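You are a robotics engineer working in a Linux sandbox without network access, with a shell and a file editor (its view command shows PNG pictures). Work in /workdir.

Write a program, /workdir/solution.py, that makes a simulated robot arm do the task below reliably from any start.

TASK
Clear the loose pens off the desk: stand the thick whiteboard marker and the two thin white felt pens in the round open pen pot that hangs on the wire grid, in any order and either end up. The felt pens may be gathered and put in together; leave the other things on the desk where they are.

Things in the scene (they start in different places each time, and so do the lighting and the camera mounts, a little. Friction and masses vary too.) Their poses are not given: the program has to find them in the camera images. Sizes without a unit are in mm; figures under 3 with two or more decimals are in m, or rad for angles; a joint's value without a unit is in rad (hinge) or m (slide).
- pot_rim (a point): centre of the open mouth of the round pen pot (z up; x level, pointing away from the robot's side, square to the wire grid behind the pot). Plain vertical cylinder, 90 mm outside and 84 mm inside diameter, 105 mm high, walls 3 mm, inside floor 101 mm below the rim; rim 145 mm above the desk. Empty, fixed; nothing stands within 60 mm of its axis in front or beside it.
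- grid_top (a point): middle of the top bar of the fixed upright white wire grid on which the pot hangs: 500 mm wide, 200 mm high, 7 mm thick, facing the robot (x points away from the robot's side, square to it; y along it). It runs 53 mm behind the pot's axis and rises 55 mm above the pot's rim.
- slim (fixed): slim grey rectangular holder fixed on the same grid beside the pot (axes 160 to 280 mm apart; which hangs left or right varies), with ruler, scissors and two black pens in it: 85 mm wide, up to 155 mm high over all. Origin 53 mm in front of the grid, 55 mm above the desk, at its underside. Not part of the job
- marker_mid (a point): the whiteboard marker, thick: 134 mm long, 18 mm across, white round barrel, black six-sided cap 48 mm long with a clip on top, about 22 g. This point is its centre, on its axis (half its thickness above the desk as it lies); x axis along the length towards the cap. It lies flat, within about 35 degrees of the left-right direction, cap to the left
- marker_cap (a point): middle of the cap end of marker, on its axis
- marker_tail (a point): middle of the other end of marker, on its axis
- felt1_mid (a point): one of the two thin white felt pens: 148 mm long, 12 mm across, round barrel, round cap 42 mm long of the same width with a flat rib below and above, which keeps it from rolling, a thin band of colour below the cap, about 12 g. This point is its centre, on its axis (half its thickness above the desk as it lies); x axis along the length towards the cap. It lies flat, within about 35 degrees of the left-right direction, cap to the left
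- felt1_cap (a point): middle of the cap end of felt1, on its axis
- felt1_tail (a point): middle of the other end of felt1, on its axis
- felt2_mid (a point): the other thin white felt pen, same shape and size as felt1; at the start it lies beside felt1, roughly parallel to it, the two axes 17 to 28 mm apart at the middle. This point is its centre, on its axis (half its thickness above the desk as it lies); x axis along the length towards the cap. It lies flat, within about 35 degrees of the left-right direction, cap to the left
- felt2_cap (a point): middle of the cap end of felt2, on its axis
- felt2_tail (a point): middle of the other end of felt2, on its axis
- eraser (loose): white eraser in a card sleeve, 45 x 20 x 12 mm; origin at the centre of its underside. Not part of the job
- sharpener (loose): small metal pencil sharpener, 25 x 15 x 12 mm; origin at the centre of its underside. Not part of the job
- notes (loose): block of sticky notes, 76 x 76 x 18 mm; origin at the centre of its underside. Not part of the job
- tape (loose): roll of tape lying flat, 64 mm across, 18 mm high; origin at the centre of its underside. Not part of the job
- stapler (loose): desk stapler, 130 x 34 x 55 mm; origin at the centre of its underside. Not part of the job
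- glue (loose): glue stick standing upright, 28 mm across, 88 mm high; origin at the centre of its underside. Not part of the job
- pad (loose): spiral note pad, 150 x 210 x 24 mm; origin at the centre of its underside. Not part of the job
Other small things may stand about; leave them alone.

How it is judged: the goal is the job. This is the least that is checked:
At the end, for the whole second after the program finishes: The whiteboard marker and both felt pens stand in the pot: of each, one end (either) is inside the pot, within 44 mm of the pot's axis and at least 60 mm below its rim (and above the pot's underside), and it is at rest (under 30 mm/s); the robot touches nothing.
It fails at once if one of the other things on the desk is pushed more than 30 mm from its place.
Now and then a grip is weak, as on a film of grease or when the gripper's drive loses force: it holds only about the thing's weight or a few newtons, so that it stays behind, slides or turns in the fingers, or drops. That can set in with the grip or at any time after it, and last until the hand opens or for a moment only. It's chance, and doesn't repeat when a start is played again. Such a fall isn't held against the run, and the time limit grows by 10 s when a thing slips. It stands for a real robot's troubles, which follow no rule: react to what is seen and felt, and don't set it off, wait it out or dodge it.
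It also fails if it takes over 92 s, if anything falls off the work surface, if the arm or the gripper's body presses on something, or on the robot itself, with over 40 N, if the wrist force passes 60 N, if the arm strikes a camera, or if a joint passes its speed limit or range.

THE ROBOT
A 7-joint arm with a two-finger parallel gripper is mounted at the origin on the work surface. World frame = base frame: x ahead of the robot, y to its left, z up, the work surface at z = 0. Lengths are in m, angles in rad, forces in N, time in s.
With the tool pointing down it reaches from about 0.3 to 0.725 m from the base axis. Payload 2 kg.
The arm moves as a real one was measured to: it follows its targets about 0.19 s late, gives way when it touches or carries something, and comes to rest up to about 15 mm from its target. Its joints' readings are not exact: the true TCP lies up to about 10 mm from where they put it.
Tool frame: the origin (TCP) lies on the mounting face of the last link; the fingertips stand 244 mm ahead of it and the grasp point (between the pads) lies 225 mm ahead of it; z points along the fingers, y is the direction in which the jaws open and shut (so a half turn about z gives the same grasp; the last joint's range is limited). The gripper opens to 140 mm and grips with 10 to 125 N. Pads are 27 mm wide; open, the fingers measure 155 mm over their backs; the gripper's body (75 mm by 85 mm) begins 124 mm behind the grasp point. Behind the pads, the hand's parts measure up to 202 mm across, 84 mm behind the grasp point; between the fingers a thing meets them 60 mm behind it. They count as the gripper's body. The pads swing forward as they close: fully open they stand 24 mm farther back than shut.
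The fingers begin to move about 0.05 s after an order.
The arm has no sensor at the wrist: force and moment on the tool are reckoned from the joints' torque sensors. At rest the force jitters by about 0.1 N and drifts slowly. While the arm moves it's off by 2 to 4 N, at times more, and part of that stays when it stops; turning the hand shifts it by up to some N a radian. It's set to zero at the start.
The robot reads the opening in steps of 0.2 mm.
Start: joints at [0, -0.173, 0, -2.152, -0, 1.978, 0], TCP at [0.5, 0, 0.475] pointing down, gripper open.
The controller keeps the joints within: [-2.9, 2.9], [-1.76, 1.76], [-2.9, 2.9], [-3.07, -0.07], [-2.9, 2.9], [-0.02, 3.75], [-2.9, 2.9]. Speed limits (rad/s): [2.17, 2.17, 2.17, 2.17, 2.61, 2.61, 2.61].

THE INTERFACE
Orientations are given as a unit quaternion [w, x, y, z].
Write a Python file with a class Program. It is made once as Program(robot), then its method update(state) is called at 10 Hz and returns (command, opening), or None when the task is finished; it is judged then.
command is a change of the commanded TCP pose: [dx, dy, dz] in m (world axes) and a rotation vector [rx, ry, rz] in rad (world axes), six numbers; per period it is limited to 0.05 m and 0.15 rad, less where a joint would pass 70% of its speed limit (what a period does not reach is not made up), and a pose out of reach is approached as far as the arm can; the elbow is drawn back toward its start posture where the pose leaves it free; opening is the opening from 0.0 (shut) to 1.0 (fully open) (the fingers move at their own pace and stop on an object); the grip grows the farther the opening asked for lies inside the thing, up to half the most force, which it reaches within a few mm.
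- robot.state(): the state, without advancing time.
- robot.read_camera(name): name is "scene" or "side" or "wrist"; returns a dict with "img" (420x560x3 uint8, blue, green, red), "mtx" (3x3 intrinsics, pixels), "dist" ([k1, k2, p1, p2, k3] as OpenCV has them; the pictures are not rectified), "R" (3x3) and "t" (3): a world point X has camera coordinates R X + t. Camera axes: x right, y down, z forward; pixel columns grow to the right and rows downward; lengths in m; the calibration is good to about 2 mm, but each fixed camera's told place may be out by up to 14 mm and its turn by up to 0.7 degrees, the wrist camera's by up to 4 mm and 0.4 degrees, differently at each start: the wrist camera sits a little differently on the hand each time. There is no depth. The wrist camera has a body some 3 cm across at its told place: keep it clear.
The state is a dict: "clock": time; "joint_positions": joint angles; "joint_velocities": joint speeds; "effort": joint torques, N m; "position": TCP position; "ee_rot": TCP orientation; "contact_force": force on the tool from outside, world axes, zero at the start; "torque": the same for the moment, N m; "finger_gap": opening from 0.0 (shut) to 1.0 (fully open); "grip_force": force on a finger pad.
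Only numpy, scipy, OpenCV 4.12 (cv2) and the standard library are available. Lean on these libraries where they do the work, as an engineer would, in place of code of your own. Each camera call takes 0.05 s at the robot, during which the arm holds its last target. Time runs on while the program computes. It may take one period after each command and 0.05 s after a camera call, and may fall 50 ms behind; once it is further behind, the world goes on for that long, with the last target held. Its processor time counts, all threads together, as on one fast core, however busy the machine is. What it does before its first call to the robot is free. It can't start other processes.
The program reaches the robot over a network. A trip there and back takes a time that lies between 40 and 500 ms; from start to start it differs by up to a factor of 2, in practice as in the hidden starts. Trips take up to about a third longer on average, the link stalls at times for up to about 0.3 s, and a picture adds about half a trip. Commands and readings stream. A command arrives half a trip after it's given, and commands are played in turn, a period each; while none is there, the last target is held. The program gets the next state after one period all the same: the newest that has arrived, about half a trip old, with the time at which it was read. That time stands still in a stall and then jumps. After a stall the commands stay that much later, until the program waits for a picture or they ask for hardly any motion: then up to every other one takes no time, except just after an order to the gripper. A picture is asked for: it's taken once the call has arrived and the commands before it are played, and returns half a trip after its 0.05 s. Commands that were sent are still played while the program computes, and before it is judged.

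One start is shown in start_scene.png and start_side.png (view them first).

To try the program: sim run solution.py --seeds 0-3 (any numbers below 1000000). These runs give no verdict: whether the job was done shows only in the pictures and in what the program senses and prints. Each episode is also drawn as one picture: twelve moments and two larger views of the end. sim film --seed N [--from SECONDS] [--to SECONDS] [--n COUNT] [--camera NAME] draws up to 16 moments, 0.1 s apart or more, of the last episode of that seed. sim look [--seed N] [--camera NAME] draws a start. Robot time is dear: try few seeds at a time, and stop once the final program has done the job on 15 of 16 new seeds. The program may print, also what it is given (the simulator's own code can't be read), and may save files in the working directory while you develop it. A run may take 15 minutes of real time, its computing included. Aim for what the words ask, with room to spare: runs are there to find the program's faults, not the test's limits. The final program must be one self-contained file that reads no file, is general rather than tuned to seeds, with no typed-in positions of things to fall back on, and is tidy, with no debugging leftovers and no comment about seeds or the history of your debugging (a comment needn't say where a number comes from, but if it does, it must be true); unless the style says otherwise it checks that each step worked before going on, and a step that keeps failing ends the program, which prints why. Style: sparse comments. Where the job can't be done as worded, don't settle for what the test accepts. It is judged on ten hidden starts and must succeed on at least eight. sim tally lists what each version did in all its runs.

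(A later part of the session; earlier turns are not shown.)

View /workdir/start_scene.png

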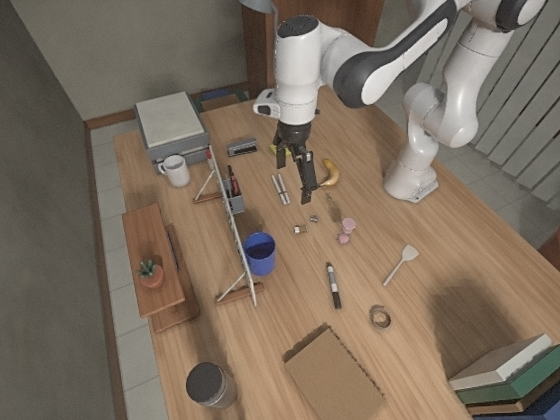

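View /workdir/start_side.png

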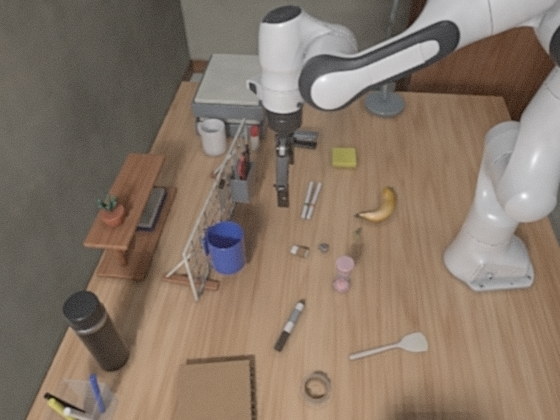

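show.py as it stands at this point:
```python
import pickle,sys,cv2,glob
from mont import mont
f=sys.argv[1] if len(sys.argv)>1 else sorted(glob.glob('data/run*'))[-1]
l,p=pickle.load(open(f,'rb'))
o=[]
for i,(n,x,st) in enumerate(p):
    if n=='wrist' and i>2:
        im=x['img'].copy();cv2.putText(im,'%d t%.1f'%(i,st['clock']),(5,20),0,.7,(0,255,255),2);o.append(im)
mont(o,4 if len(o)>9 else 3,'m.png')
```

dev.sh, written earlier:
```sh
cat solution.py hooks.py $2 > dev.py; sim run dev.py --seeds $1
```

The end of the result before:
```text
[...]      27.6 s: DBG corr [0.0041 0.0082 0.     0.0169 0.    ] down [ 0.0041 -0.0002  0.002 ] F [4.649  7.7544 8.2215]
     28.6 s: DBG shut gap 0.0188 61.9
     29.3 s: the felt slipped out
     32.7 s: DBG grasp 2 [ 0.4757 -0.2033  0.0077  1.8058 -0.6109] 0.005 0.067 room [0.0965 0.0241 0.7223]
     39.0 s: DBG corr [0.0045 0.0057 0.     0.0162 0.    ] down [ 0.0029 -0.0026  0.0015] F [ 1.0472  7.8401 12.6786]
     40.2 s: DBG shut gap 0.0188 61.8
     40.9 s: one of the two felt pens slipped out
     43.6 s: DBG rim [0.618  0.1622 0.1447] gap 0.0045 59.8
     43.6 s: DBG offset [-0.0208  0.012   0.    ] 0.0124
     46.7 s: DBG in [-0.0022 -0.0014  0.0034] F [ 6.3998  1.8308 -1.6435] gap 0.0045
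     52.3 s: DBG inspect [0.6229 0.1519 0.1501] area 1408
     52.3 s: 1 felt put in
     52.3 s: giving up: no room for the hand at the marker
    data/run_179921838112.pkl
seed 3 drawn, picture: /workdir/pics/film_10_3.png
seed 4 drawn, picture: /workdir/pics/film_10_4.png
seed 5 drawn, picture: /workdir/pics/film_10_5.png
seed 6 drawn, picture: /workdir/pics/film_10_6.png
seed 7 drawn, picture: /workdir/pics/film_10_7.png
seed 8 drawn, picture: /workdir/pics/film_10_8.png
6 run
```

```bash
cd /workdir; cat > lg.py <<'E'
import pickle,sys,numpy as np
from scipy.spatial.transform import Rotation as R
np.set_printoptions(precision=1,suppress=True,linewidth=170)
l,p=pickle.load(open(sys.argv[1],'rb'))
for st,po,op,tr in l:
    if float(sys.argv[2])<=st['clock']<=float(sys.argv[3]):
        t=st['position']+R.from_quat(st['ee_rot'],scalar_first=True).as_matrix()[:,2]*.244
        print('%.2f'%st['clock'],'cmd %.1f gap %.1f grip %.1f'%(op*1e3,st['finger_gap']*140,st['grip_force']),po[:3]*1e3,t*1e3,'F',st['contact_force'],'trim',tr[:3]*1e3)
E
python3 lg.py data/run_179921833000.pkl 24.5 27.1; echo; python3 lg.py data/run_179921833000.pkl 36.3 38; echo;python3 lg.py data/run_179921833875.pkl 32 34.3;  python3 show.py data/run_179921833875.pkl; cp m.png m2.png; python3 show.py data/run_179921833000.pkl
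```

View /workdir/m.png

View /workdir/m2.png

```text
24.59 cmd 69.2 gap 69.2 grip 0.0 [478.2 232.6   8.5] [475.  233.9  19.5] F [ 3.8 -5.6 -1.2] trim [9.  3.6 0.2]
24.69 cmd 69.2 gap 69.2 grip 0.0 [478.2 232.6   5.7] [475.2 233.8  17.1] F [ 4.2 -5.6  0.5] trim [9.6 3.4 0.2]
24.79 cmd 69.2 gap 69.2 grip 0.0 [478.2 232.6   3. ] [475.7 233.4  14.5] F [ 4.8 -4.9 -0.5] trim [10.1  3.2  0.2]
24.89 cmd 69.2 gap 69.2 grip 0.0 [478.2 232.6   0.2] [476.3 233.   11.8] F [ 5.  -5.8 -0.6] trim [10.5  3.1  0.2]
24.99 cmd 69.2 gap 69.2 grip 0.0 [478.2 232.6  -2.5] [476.9 232.6   9.1] F [ 4.2 -5.8 -0.4] trim [10.7  3.1  0.2]
25.08 cmd 69.2 gap 69.2 grip 5.4 [478.2 232.6  -5.3] [477.5 232.5   6.9] F [ 1.9 -9.4  9.1] trim [10.9  3.2  0.2]
25.19 cmd 69.2 gap 69.2 grip 2.9 [478.2 232.6   3.7] [477.9 232.6   7.1] F [ 2.3 -8.2  5.7] trim [10.9  3.2  0.2]
25.28 cmd 62.2 gap 69.2 grip 4.4 [478.2 232.6   3.7] [478.  232.6   6.9] F [-0.2 -9.4  8.5] trim [10.9  3.2  0.2]
25.39 cmd 55.2 gap 69.2 grip 5.5 [478.2 232.6   3.7] [478.1 232.5   6.9] F [-2.1 -9.5 10.6] trim [10.9  3.2  0.2]
25.49 cmd 48.2 gap 68.3 grip 6.1 [478.2 232.6   3.7] [478.1 232.6   7. ] F [ 0.6 -8.7  9.9] trim [10.9  3.2  0.2]
25.59 cmd 41.2 gap 61.3 grip 0.4 [478.2 232.6   3.7] [481.3 232.8   8.4] F [ 3.4 -6.4  1.4] trim [10.9  3.2  0.2]
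25.69 cmd 34.2 gap 54.5 grip 3.8 [478.2 232.6   3.7] [481.7 233.3   8.7] F [ 1.1 -7.7  7.8] trim [10.9  3.2  0.2]
25.78 cmd 27.2 gap 48.4 grip 2.8 [478.2 232.6   3.7] [481.9 233.8   9.3] F [ 0.9 -8.3  5.2] trim [10.9  3.2  0.2]
25.89 cmd 20.2 gap 40.4 grip 3.9 [478.2 232.6   3.7] [482.  234.2   9.7] F [ 0.4 -7.5  7.6] trim [10.9  3.2  0.2]
25.98 cmd 16.0 gap 34.3 grip 3.5 [478.2 232.6   3.7] [482.2 234.6  10.1] F [ 1.4 -7.9  6.8] trim [10.9  3.2  0.2]
26.09 cmd 0.0 gap 26.6 grip 3.9 [478.2 232.6   3.7] [482.4 234.9  10.4] F [ 1.7 -6.7  7.1] trim [10.9  3.2  0.2]
26.18 cmd 0.0 gap 21.3 grip 29.8 [478.2 232.6   3.7] [482.8 235.   10.7] F [ 1.9 -7.4  6.3] trim [10.9  3.2  0.2]
26.28 cmd 0.0 gap 18.8 grip 61.8 [478.2 232.6   3.7] [483.1 234.9  11. ] F [ 1.8 -7.4  5.6] trim [10.9  3.2  0.2]
26.39 cmd 0.0 gap 18.8 grip 61.7 [478.2 232.6   6.6] [483.1 235.   11. ] F [ 2.4 -7.   4.7] trim [9.2 2.7 0.2]
26.49 cmd 0.0 gap 18.8 grip 61.6 [478.2 232.6  18.2] [483.1 234.9  11. ] F [ 2.6 -6.9  4.3] trim [7.8 2.3 0.2]
26.57 cmd 0.0 gap 18.8 grip 61.6 [478.2 232.6  41.4] [483.1 235.   11.1] F [ 2.5 -6.8  4.6] trim [6.7 1.9 0.2]
26.69 cmd 0.0 gap 18.8 grip 61.5 [478.3 232.5  73.2] [483.1 235.   11.1] F [ 2.6 -6.7  3.7] trim [5.7 1.6 0.1]
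26.79 cmd 0.0 gap 18.8 grip 61.4 [478.7 232.3 108. ] [483.2 235.   11.2] F [ 2.2 -5.9  2.8] trim [4.8 1.4 0.1]
26.88 cmd 0.0 gap 18.6 grip 60.9 [479.7 231.8 142.7] [484.1 234.9  12.8] F [ 3.5 -4.  -0.9] trim [4.1 1.2 0.1]
26.99 cmd 0.0 gap 2.0 grip 0.0 [479.7 231.8 145.5] [487.7 236.7  27.4] F [ 5.4 -4.4 -1.8] trim [3.5 1.  0.1]
27.08 cmd 0.0 gap 0.0 grip 0.0 [479.7 231.8 154.8] [491.1 237.5  50.4] F [ 3.8 -4.6 -0.8] trim [3.  0.9 0.1]

36.40 cmd 28.2 gap 43.4 grip 5.2 [486.3 233.9   3.7] [490.  235.1   9.4] F [ 0.6 -6.5 10.5] trim [10.7  3.5  0.3]
36.50 cmd 21.2 gap 36.3 grip 5.0 [486.3 233.9   3.7] [490.3 235.5   9.9] F [ 1.8 -6.8  9.7] trim [10.7  3.5  0.3]
36.59 cmd 16.0 gap 30.0 grip 4.9 [486.3 233.9   3.7] [490.6 235.8  10.2] F [ 1.7 -7.1  9. ] trim [10.7  3.5  0.3]
36.69 cmd 0.0 gap 23.2 grip 13.6 [486.3 233.9   3.7] [490.7 236.1  10.4] F [ 2.3 -8.2 10.1] trim [10.7  3.5  0.3]
36.78 cmd 0.0 gap 19.3 grip 57.9 [486.3 233.9   3.7] [491.3 236.1  10.9] F [ 0.4 -9.7 12.8] trim [10.7  3.5  0.3]
36.88 cmd 0.0 gap 18.6 grip 61.0 [486.3 233.9   3.7] [492.5 236.3  12.3] F [ 1.6 -8.   6.6] trim [10.7  3.5  0.3]
36.99 cmd 0.0 gap 18.6 grip 61.0 [486.3 233.9   6.6] [492.6 236.3  12.4] F [ 1.4 -7.8  5.5] trim [9.1 3.  0.3]
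37.10 cmd 0.0 gap 18.6 grip 61.0 [486.3 233.9  18.2] [492.6 236.3  12.4] F [ 1.5 -7.6  4.9] trim [7.8 2.5 0.2]
37.19 cmd 0.0 gap 18.6 grip 61.0 [486.3 233.9  41.4] [492.7 236.3  12.5] F [ 1.9 -7.6  4.4] trim [6.6 2.1 0.2]
37.19 cmd 0.0 gap 18.6 grip 61.0 [486.4 233.9  73.2] [492.7 236.3  12.5] F [ 1.9 -7.6  4.4] trim [5.6 1.8 0.2]
37.19 cmd 0.0 gap 18.6 grip 61.0 [486.8 233.7 107.9] [492.7 236.3  12.5] F [ 1.9 -7.6  4.4] trim [4.8 1.5 0.1]
37.50 cmd 0.0 gap 18.4 grip 61.0 [487.7 233.2 142.6] [493.  236.4  13. ] F [ 3.1 -6.7  0.1] trim [4.1 1.3 0.1]
37.59 cmd 0.0 gap 18.4 grip 61.0 [489.8 232.  177.2] [493.2 236.3  13.4] F [ 3.  -6.1 -2.1] trim [3.4 1.1 0.1]
37.69 cmd 0.0 gap 18.4 grip 61.0 [494.3 229.6 211.5] [494.  235.7  18.6] F [ 5.2 -5.5 -3.6] trim [2.9 0.9 0.1]
37.80 cmd 0.0 gap 18.2 grip 61.0 [504.3 224.  244. ] [495.3 237.4  38.7] F [ 5.1 -6.1 -4.2] trim [2.5 0.8 0.1]
37.90 cmd 0.0 gap 0.2 grip 0.0 [504.3 224.  247.2] [498.5 239.5  70.8] F [ 4.6 -6.1 -0.9] trim [2.1 0.7 0.1]
37.99 cmd 0.0 gap 0.0 grip 0.0 [504.3 224.  259.6] [501.4 240.2 106.5] F [ 4.5 -4.7 -2.6] trim [1.8 0.6 0.1]

32.04 cmd 0.0 gap 18.8 grip 61.2 [628.5  90.3 259. ] [634.5  89.3 260.3] F [-4.7  0.6  4.9] trim [-7.8  4.9 -2. ]
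32.13 cmd 0.0 gap 18.8 grip 61.2 [628.5  90.3 259. ] [633.6  89.8 260.3] F [-5.1  0.2  6.1] trim [-8.8  5.  -2.2]
32.23 cmd 0.0 gap 18.8 grip 61.2 [628.5  90.3 259. ] [632.5  90.4 260.3] F [-4.5 -0.   6.4] trim [-9.6  5.  -2.5]
32.33 cmd 0.0 gap 18.8 grip 61.2 [628.5  90.3 256.5] [631.2  90.9 260.3] F [-4.8 -0.   6.8] trim [-10.1   4.9  -2.5]
32.44 cmd 0.0 gap 18.8 grip 61.2 [628.5  90.3 251.6] [629.8  91.3 260.2] F [-4.   0.6  6.9] trim [-10.4   4.7  -2.5]
32.52 cmd 0.0 gap 18.8 grip 61.2 [628.5  90.3 244.2] [628.8  91.6 260.2] F [-4.1  0.9  7. ] trim [-10.4   4.4  -2.5]
32.62 cmd 0.0 gap 18.8 grip 61.2 [628.5  90.3 236.8] [627.8  91.9 260.1] F [-5.   0.4  7. ] trim [-10.3   4.1  -2.5]
32.74 cmd 0.0 gap 18.8 grip 61.3 [628.5  90.3 229.4] [627.2  92.5 259.9] F [-4.3  0.5  8.8] trim [-10.    3.7  -2.5]
32.83 cmd 0.0 gap 18.8 grip 61.4 [628.5  90.3 222. ] [627.1  93.6 259.7] F [-3.8  1.2 10.6] trim [-9.7  3.  -2.5]
32.94 cmd 0.0 gap 18.8 grip 61.5 [628.5  90.3 214.6] [627.1  95.2 259.5] F [-4.3 -0.4 11.2] trim [-9.5  2.  -2.5]
33.04 cmd 0.0 gap 18.8 grip 61.6 [628.5  90.3 207.2] [627.1  96.9 259.4] F [-4.5 -0.2 12.4] trim [-9.2  0.7 -2.5]
33.14 cmd 0.0 gap 18.8 grip 61.7 [628.5  90.3 199.8] [627.3  98.6 259.3] F [-4.2  0.2 14.1] trim [-8.9 -0.9 -2.5]
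33.23 cmd 0.0 gap 18.8 grip 61.7 [628.5  90.3 192.4] [628.2  99.9 259.1] F [-5.5 -0.1 16.6] trim [-8.9 -2.8 -2.5]
33.34 cmd 0.0 gap 18.8 grip 61.9 [628.5  90.3 185. ] [630.  101.3 258.9] F [-3.7  0.  20.2] trim [-9.2 -4.8 -2.5]
33.43 cmd 0.0 gap 18.8 grip 62.0 [628.5  90.3 185. ] [631.6 101.9 258.6] F [-3.5 -0.1 22.9] trim [-9.2 -4.8 -2.5]
33.54 cmd 0.0 gap 18.8 grip 62.0 [628.5  90.3 192.4] [633.5 101.8 258.4] F [-2.8 -0.  25.6] trim [-9.2 -4.8 -2.5]
33.64 cmd 0.0 gap 18.8 grip 62.0 [628.5  90.3 199.8] [635.3 100.8 258.2] F [-4.5  0.6 27.2] trim [-9.2 -4.8 -2.5]
33.74 cmd 0.0 gap 18.8 grip 62.0 [628.5  90.3 207.2] [637.1  99.6 258.1] F [-6.   1.6 29.6] trim [-9.2 -4.8 -2.5]
33.83 cmd 0.0 gap 18.8 grip 62.0 [628.5  90.3 214.6] [637.7  99.1 258.2] F [-5.6  0.9 28.3] trim [-9.2 -4.8 -2.5]
33.94 cmd 0.0 gap 18.8 grip 61.8 [628.5  90.3 222. ] [637.8  99.5 258.4] F [-5.4  1.1 26.2] trim [-9.2 -4.8 -2.5]
34.02 cmd 0.0 gap 18.8 grip 61.8 [628.5  90.3 229.4] [637.8  99.7 258.5] F [-5.1  1.2 24.4] trim [-9.2 -4.8 -2.5]
34.14 cmd 0.0 gap 18.8 grip 61.8 [628.5  90.3 235.6] [637.7  98.9 258.7] F [-3.8  1.8 21.4] trim [-9.2 -4.8 -2.5]
34.24 cmd 0.0 gap 18.8 grip 61.6 [628.5  90.3 247.9] [636.8  97.8 259. ] F [-2.5  1.9 17.1] trim [-9.2 -4.8 -2.5]
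```

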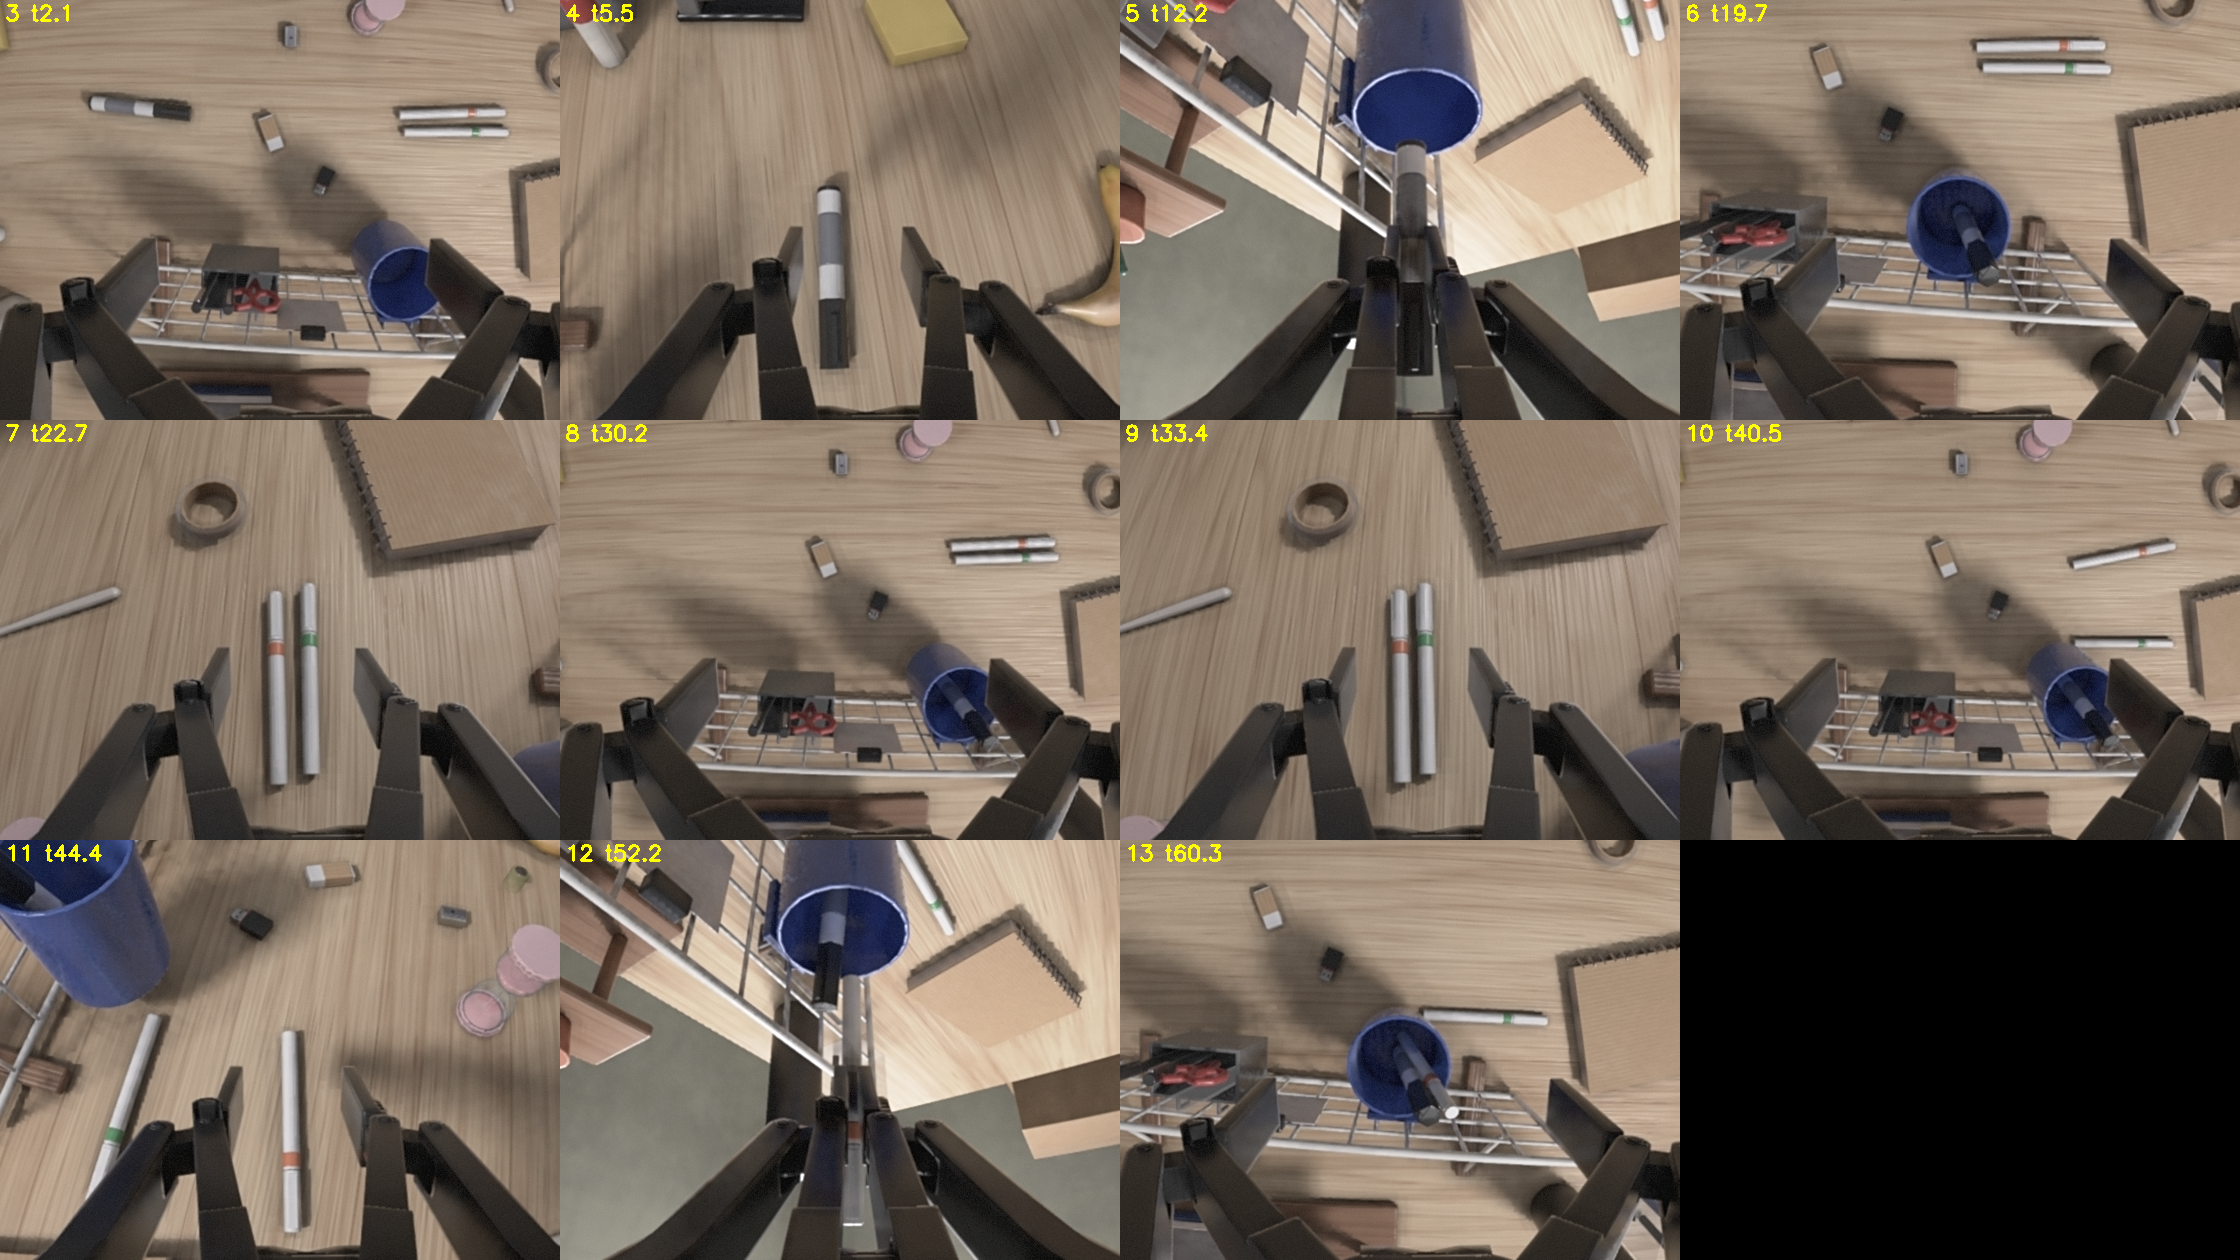

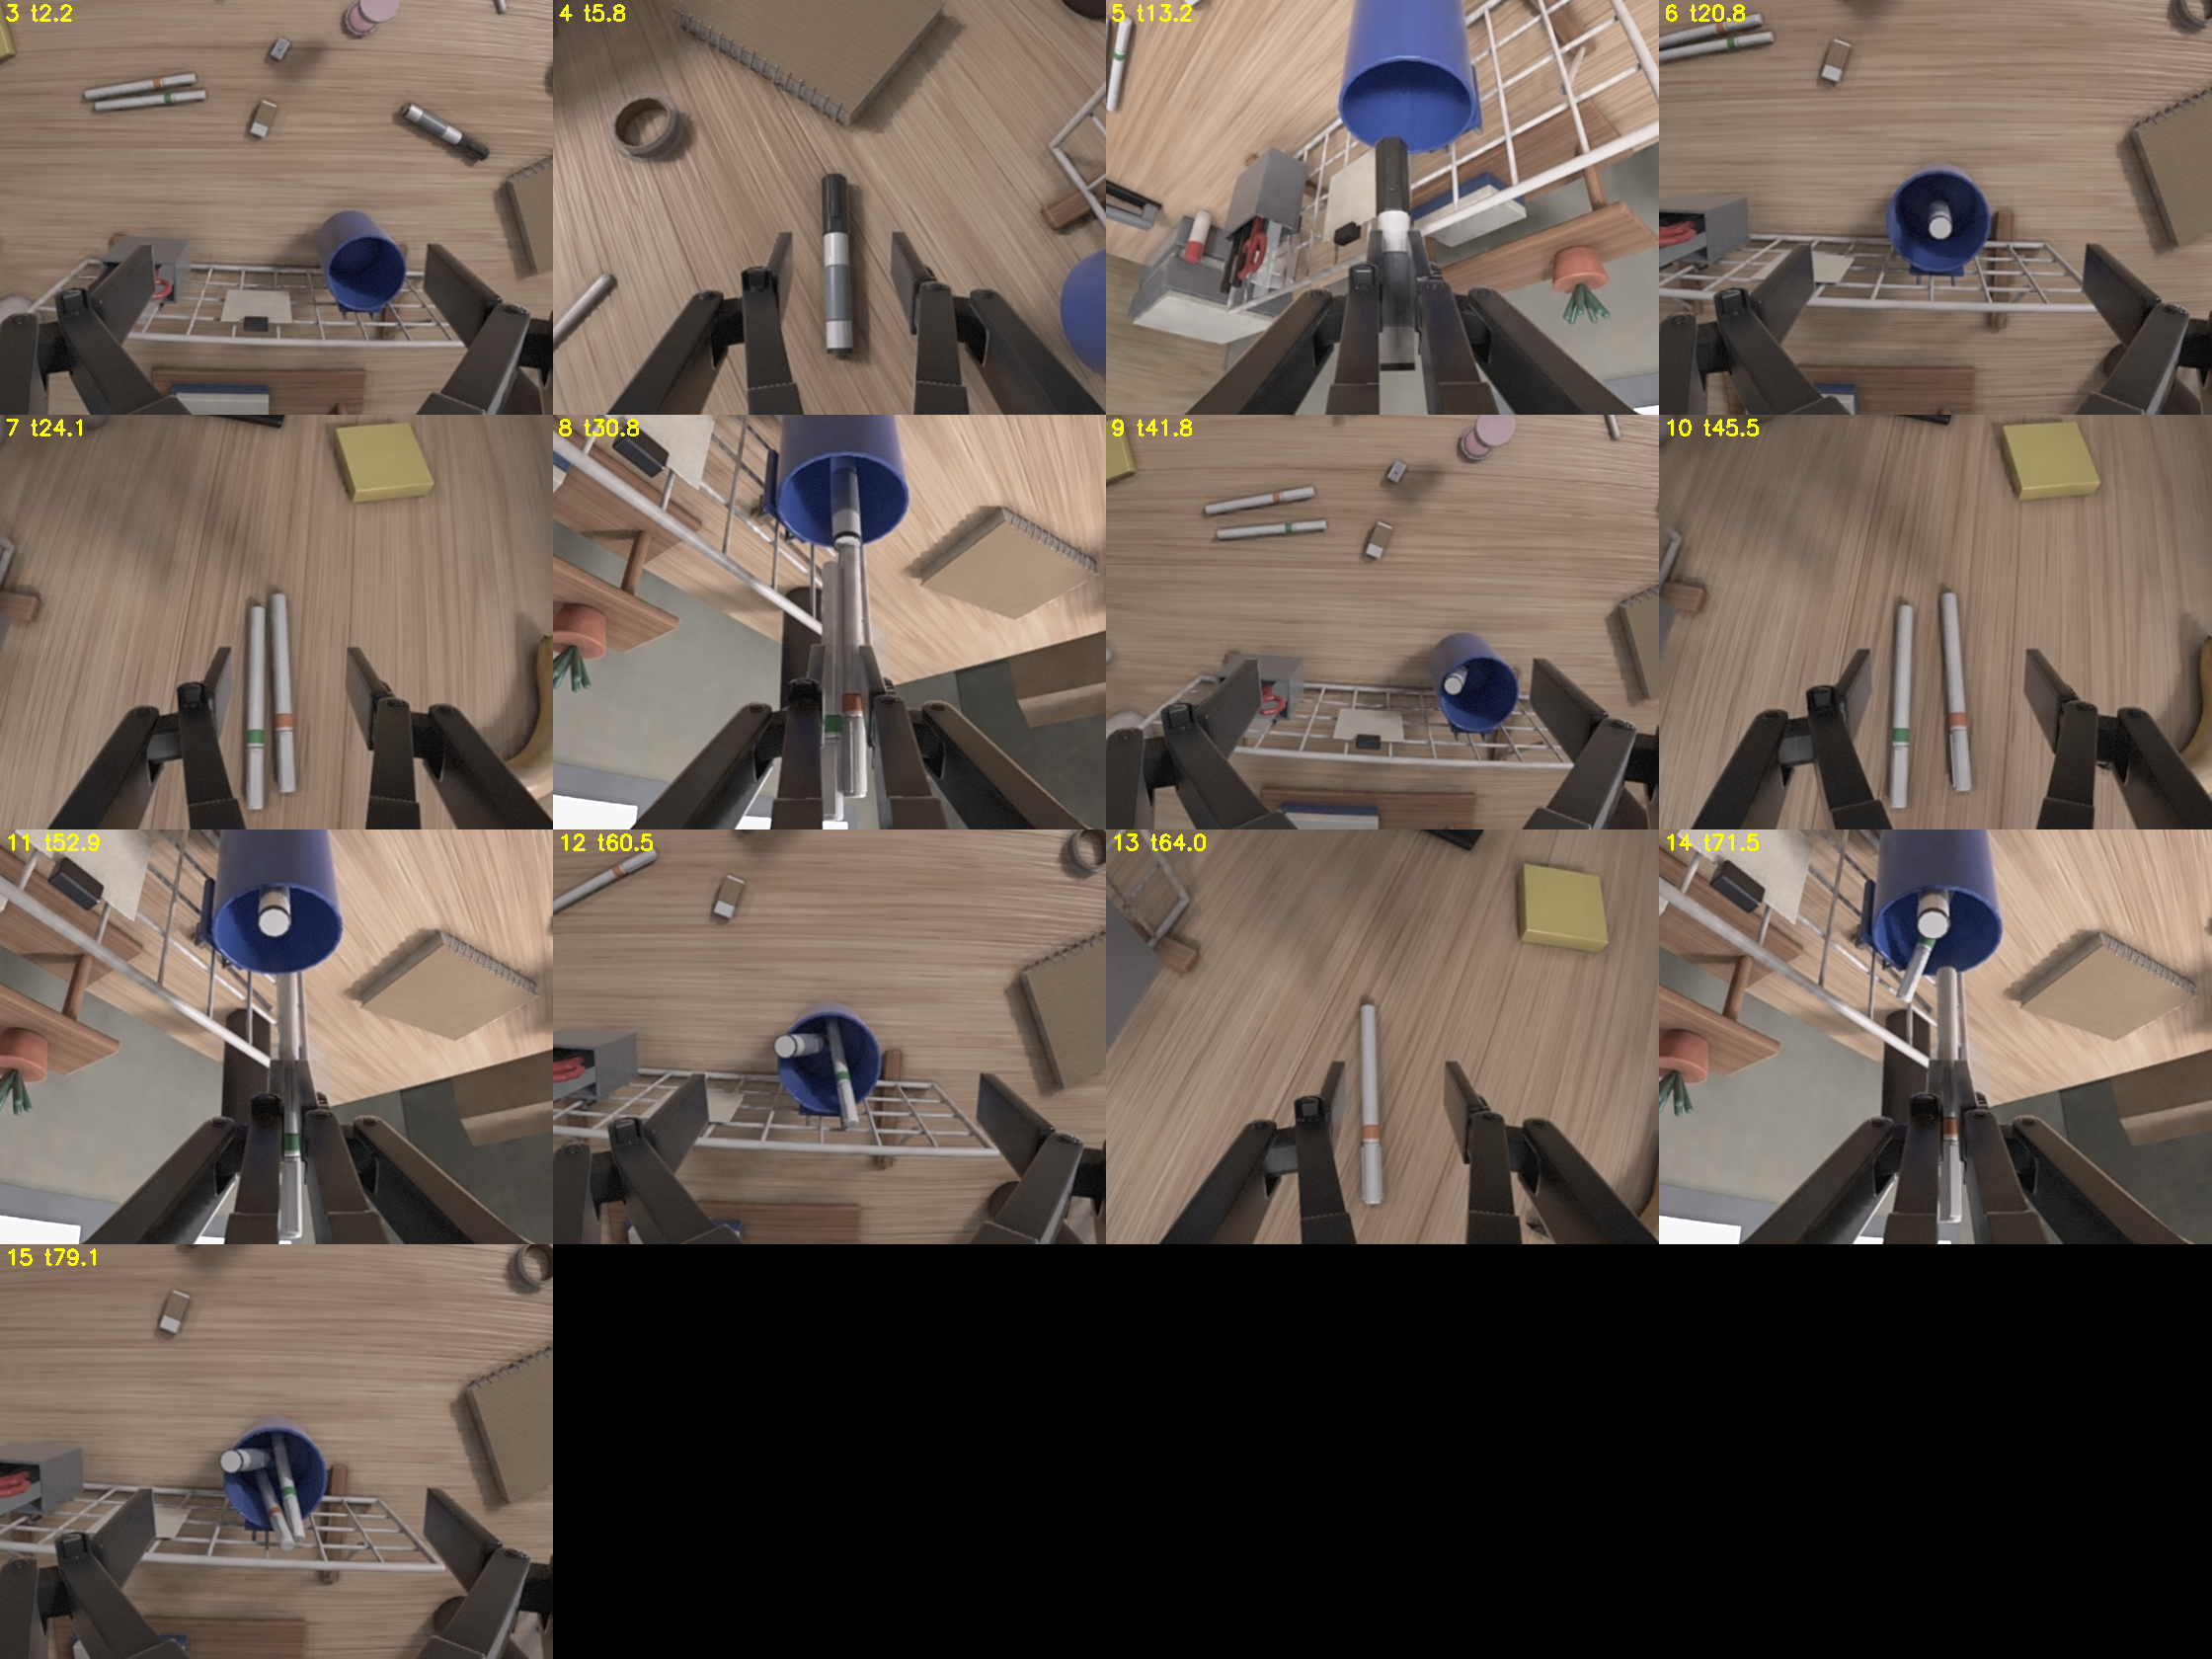

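```bash
cd /workdir; cat > ex1.py <<'E'
def _run(self):
    arm=self.arm
    yield from self.map_scene()
    g=self.choose_grasp([p for p in self.loose if p.kind=='felt'])
    for sq in (1.2,2.2,3.2,1.2,2.2,3.2,1.7):
        arm.opening=.07
        yield from arm.move(g.pose(.07),shape=arc); yield from arm.settle()
        seen=[p for p in find_pens(arm.picture(),g.pose(),.14) if p.kind=='felt']
        if len(seen)<2 or not side_by_side(*seen[:2]): print('scattered'); return
        g.pens=seen[:2]; g.yaw=common_axis(g.pens,g.yaw); arm.opening=g.gap()
        yield from arm.step(g.pose(.07)); yield from arm.move(g.pose(.02),.08,servo=True); yield from arm.touch_down()
        yield from arm.work_fingers(.028,.07); yield from arm.work_fingers(.024-sq/1e3,.025); yield from arm.wait(3)
        o=[]
        def rec(): o.append('%.1f/%.0f'%(arm.gap*1e3,arm.state['grip_force']))
        rec(); p0=arm.pose.copy()
        yield from arm.move(g.pose(.035),.15,each=rec)
        for i in range(20): yield from arm.wait(1); rec()
        arm.picture()
        print(sq,' '.join(o[::2]))
        yield from arm.move(g.pose(0),.15); yield from arm.wait(3); yield from arm.let_go()
_P.run=_run
E
sh dev.sh 5 ex1.py; python3 show.py
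```

View /workdir/m.png

```text
seed 5: ran (15.51 s, 0.22 s of it while the program computed)
  peaks (forces smoothed over 0.04 s; joint_speed as a share of its limit): {'wrist_N': 13.59, 'joint_speed': 0.56}
  printed:
      2.1 s: DBG pot [0.6532 0.1328 0.1483] grid -3.7 trip 0.10 [('felt', array([0.4943, 0.2341]), 0.94), ('marker', array([ 0.4643, -0.1937]), 0.78), ('felt', array([0.4697, 0.2261]), 0.87)]
    1.2 23.2/9 23.2/9 23.2/9 23.2/6 22.9/6 22.9/6 22.9/6 22.9/6 22.9/6 22.9/6 22.9/6 22.9/6 22.9/6
    scattered
    data/run_179921850426.pkl
seed 5 drawn, picture: /workdir/pics/film_11_5.png
1 run
```

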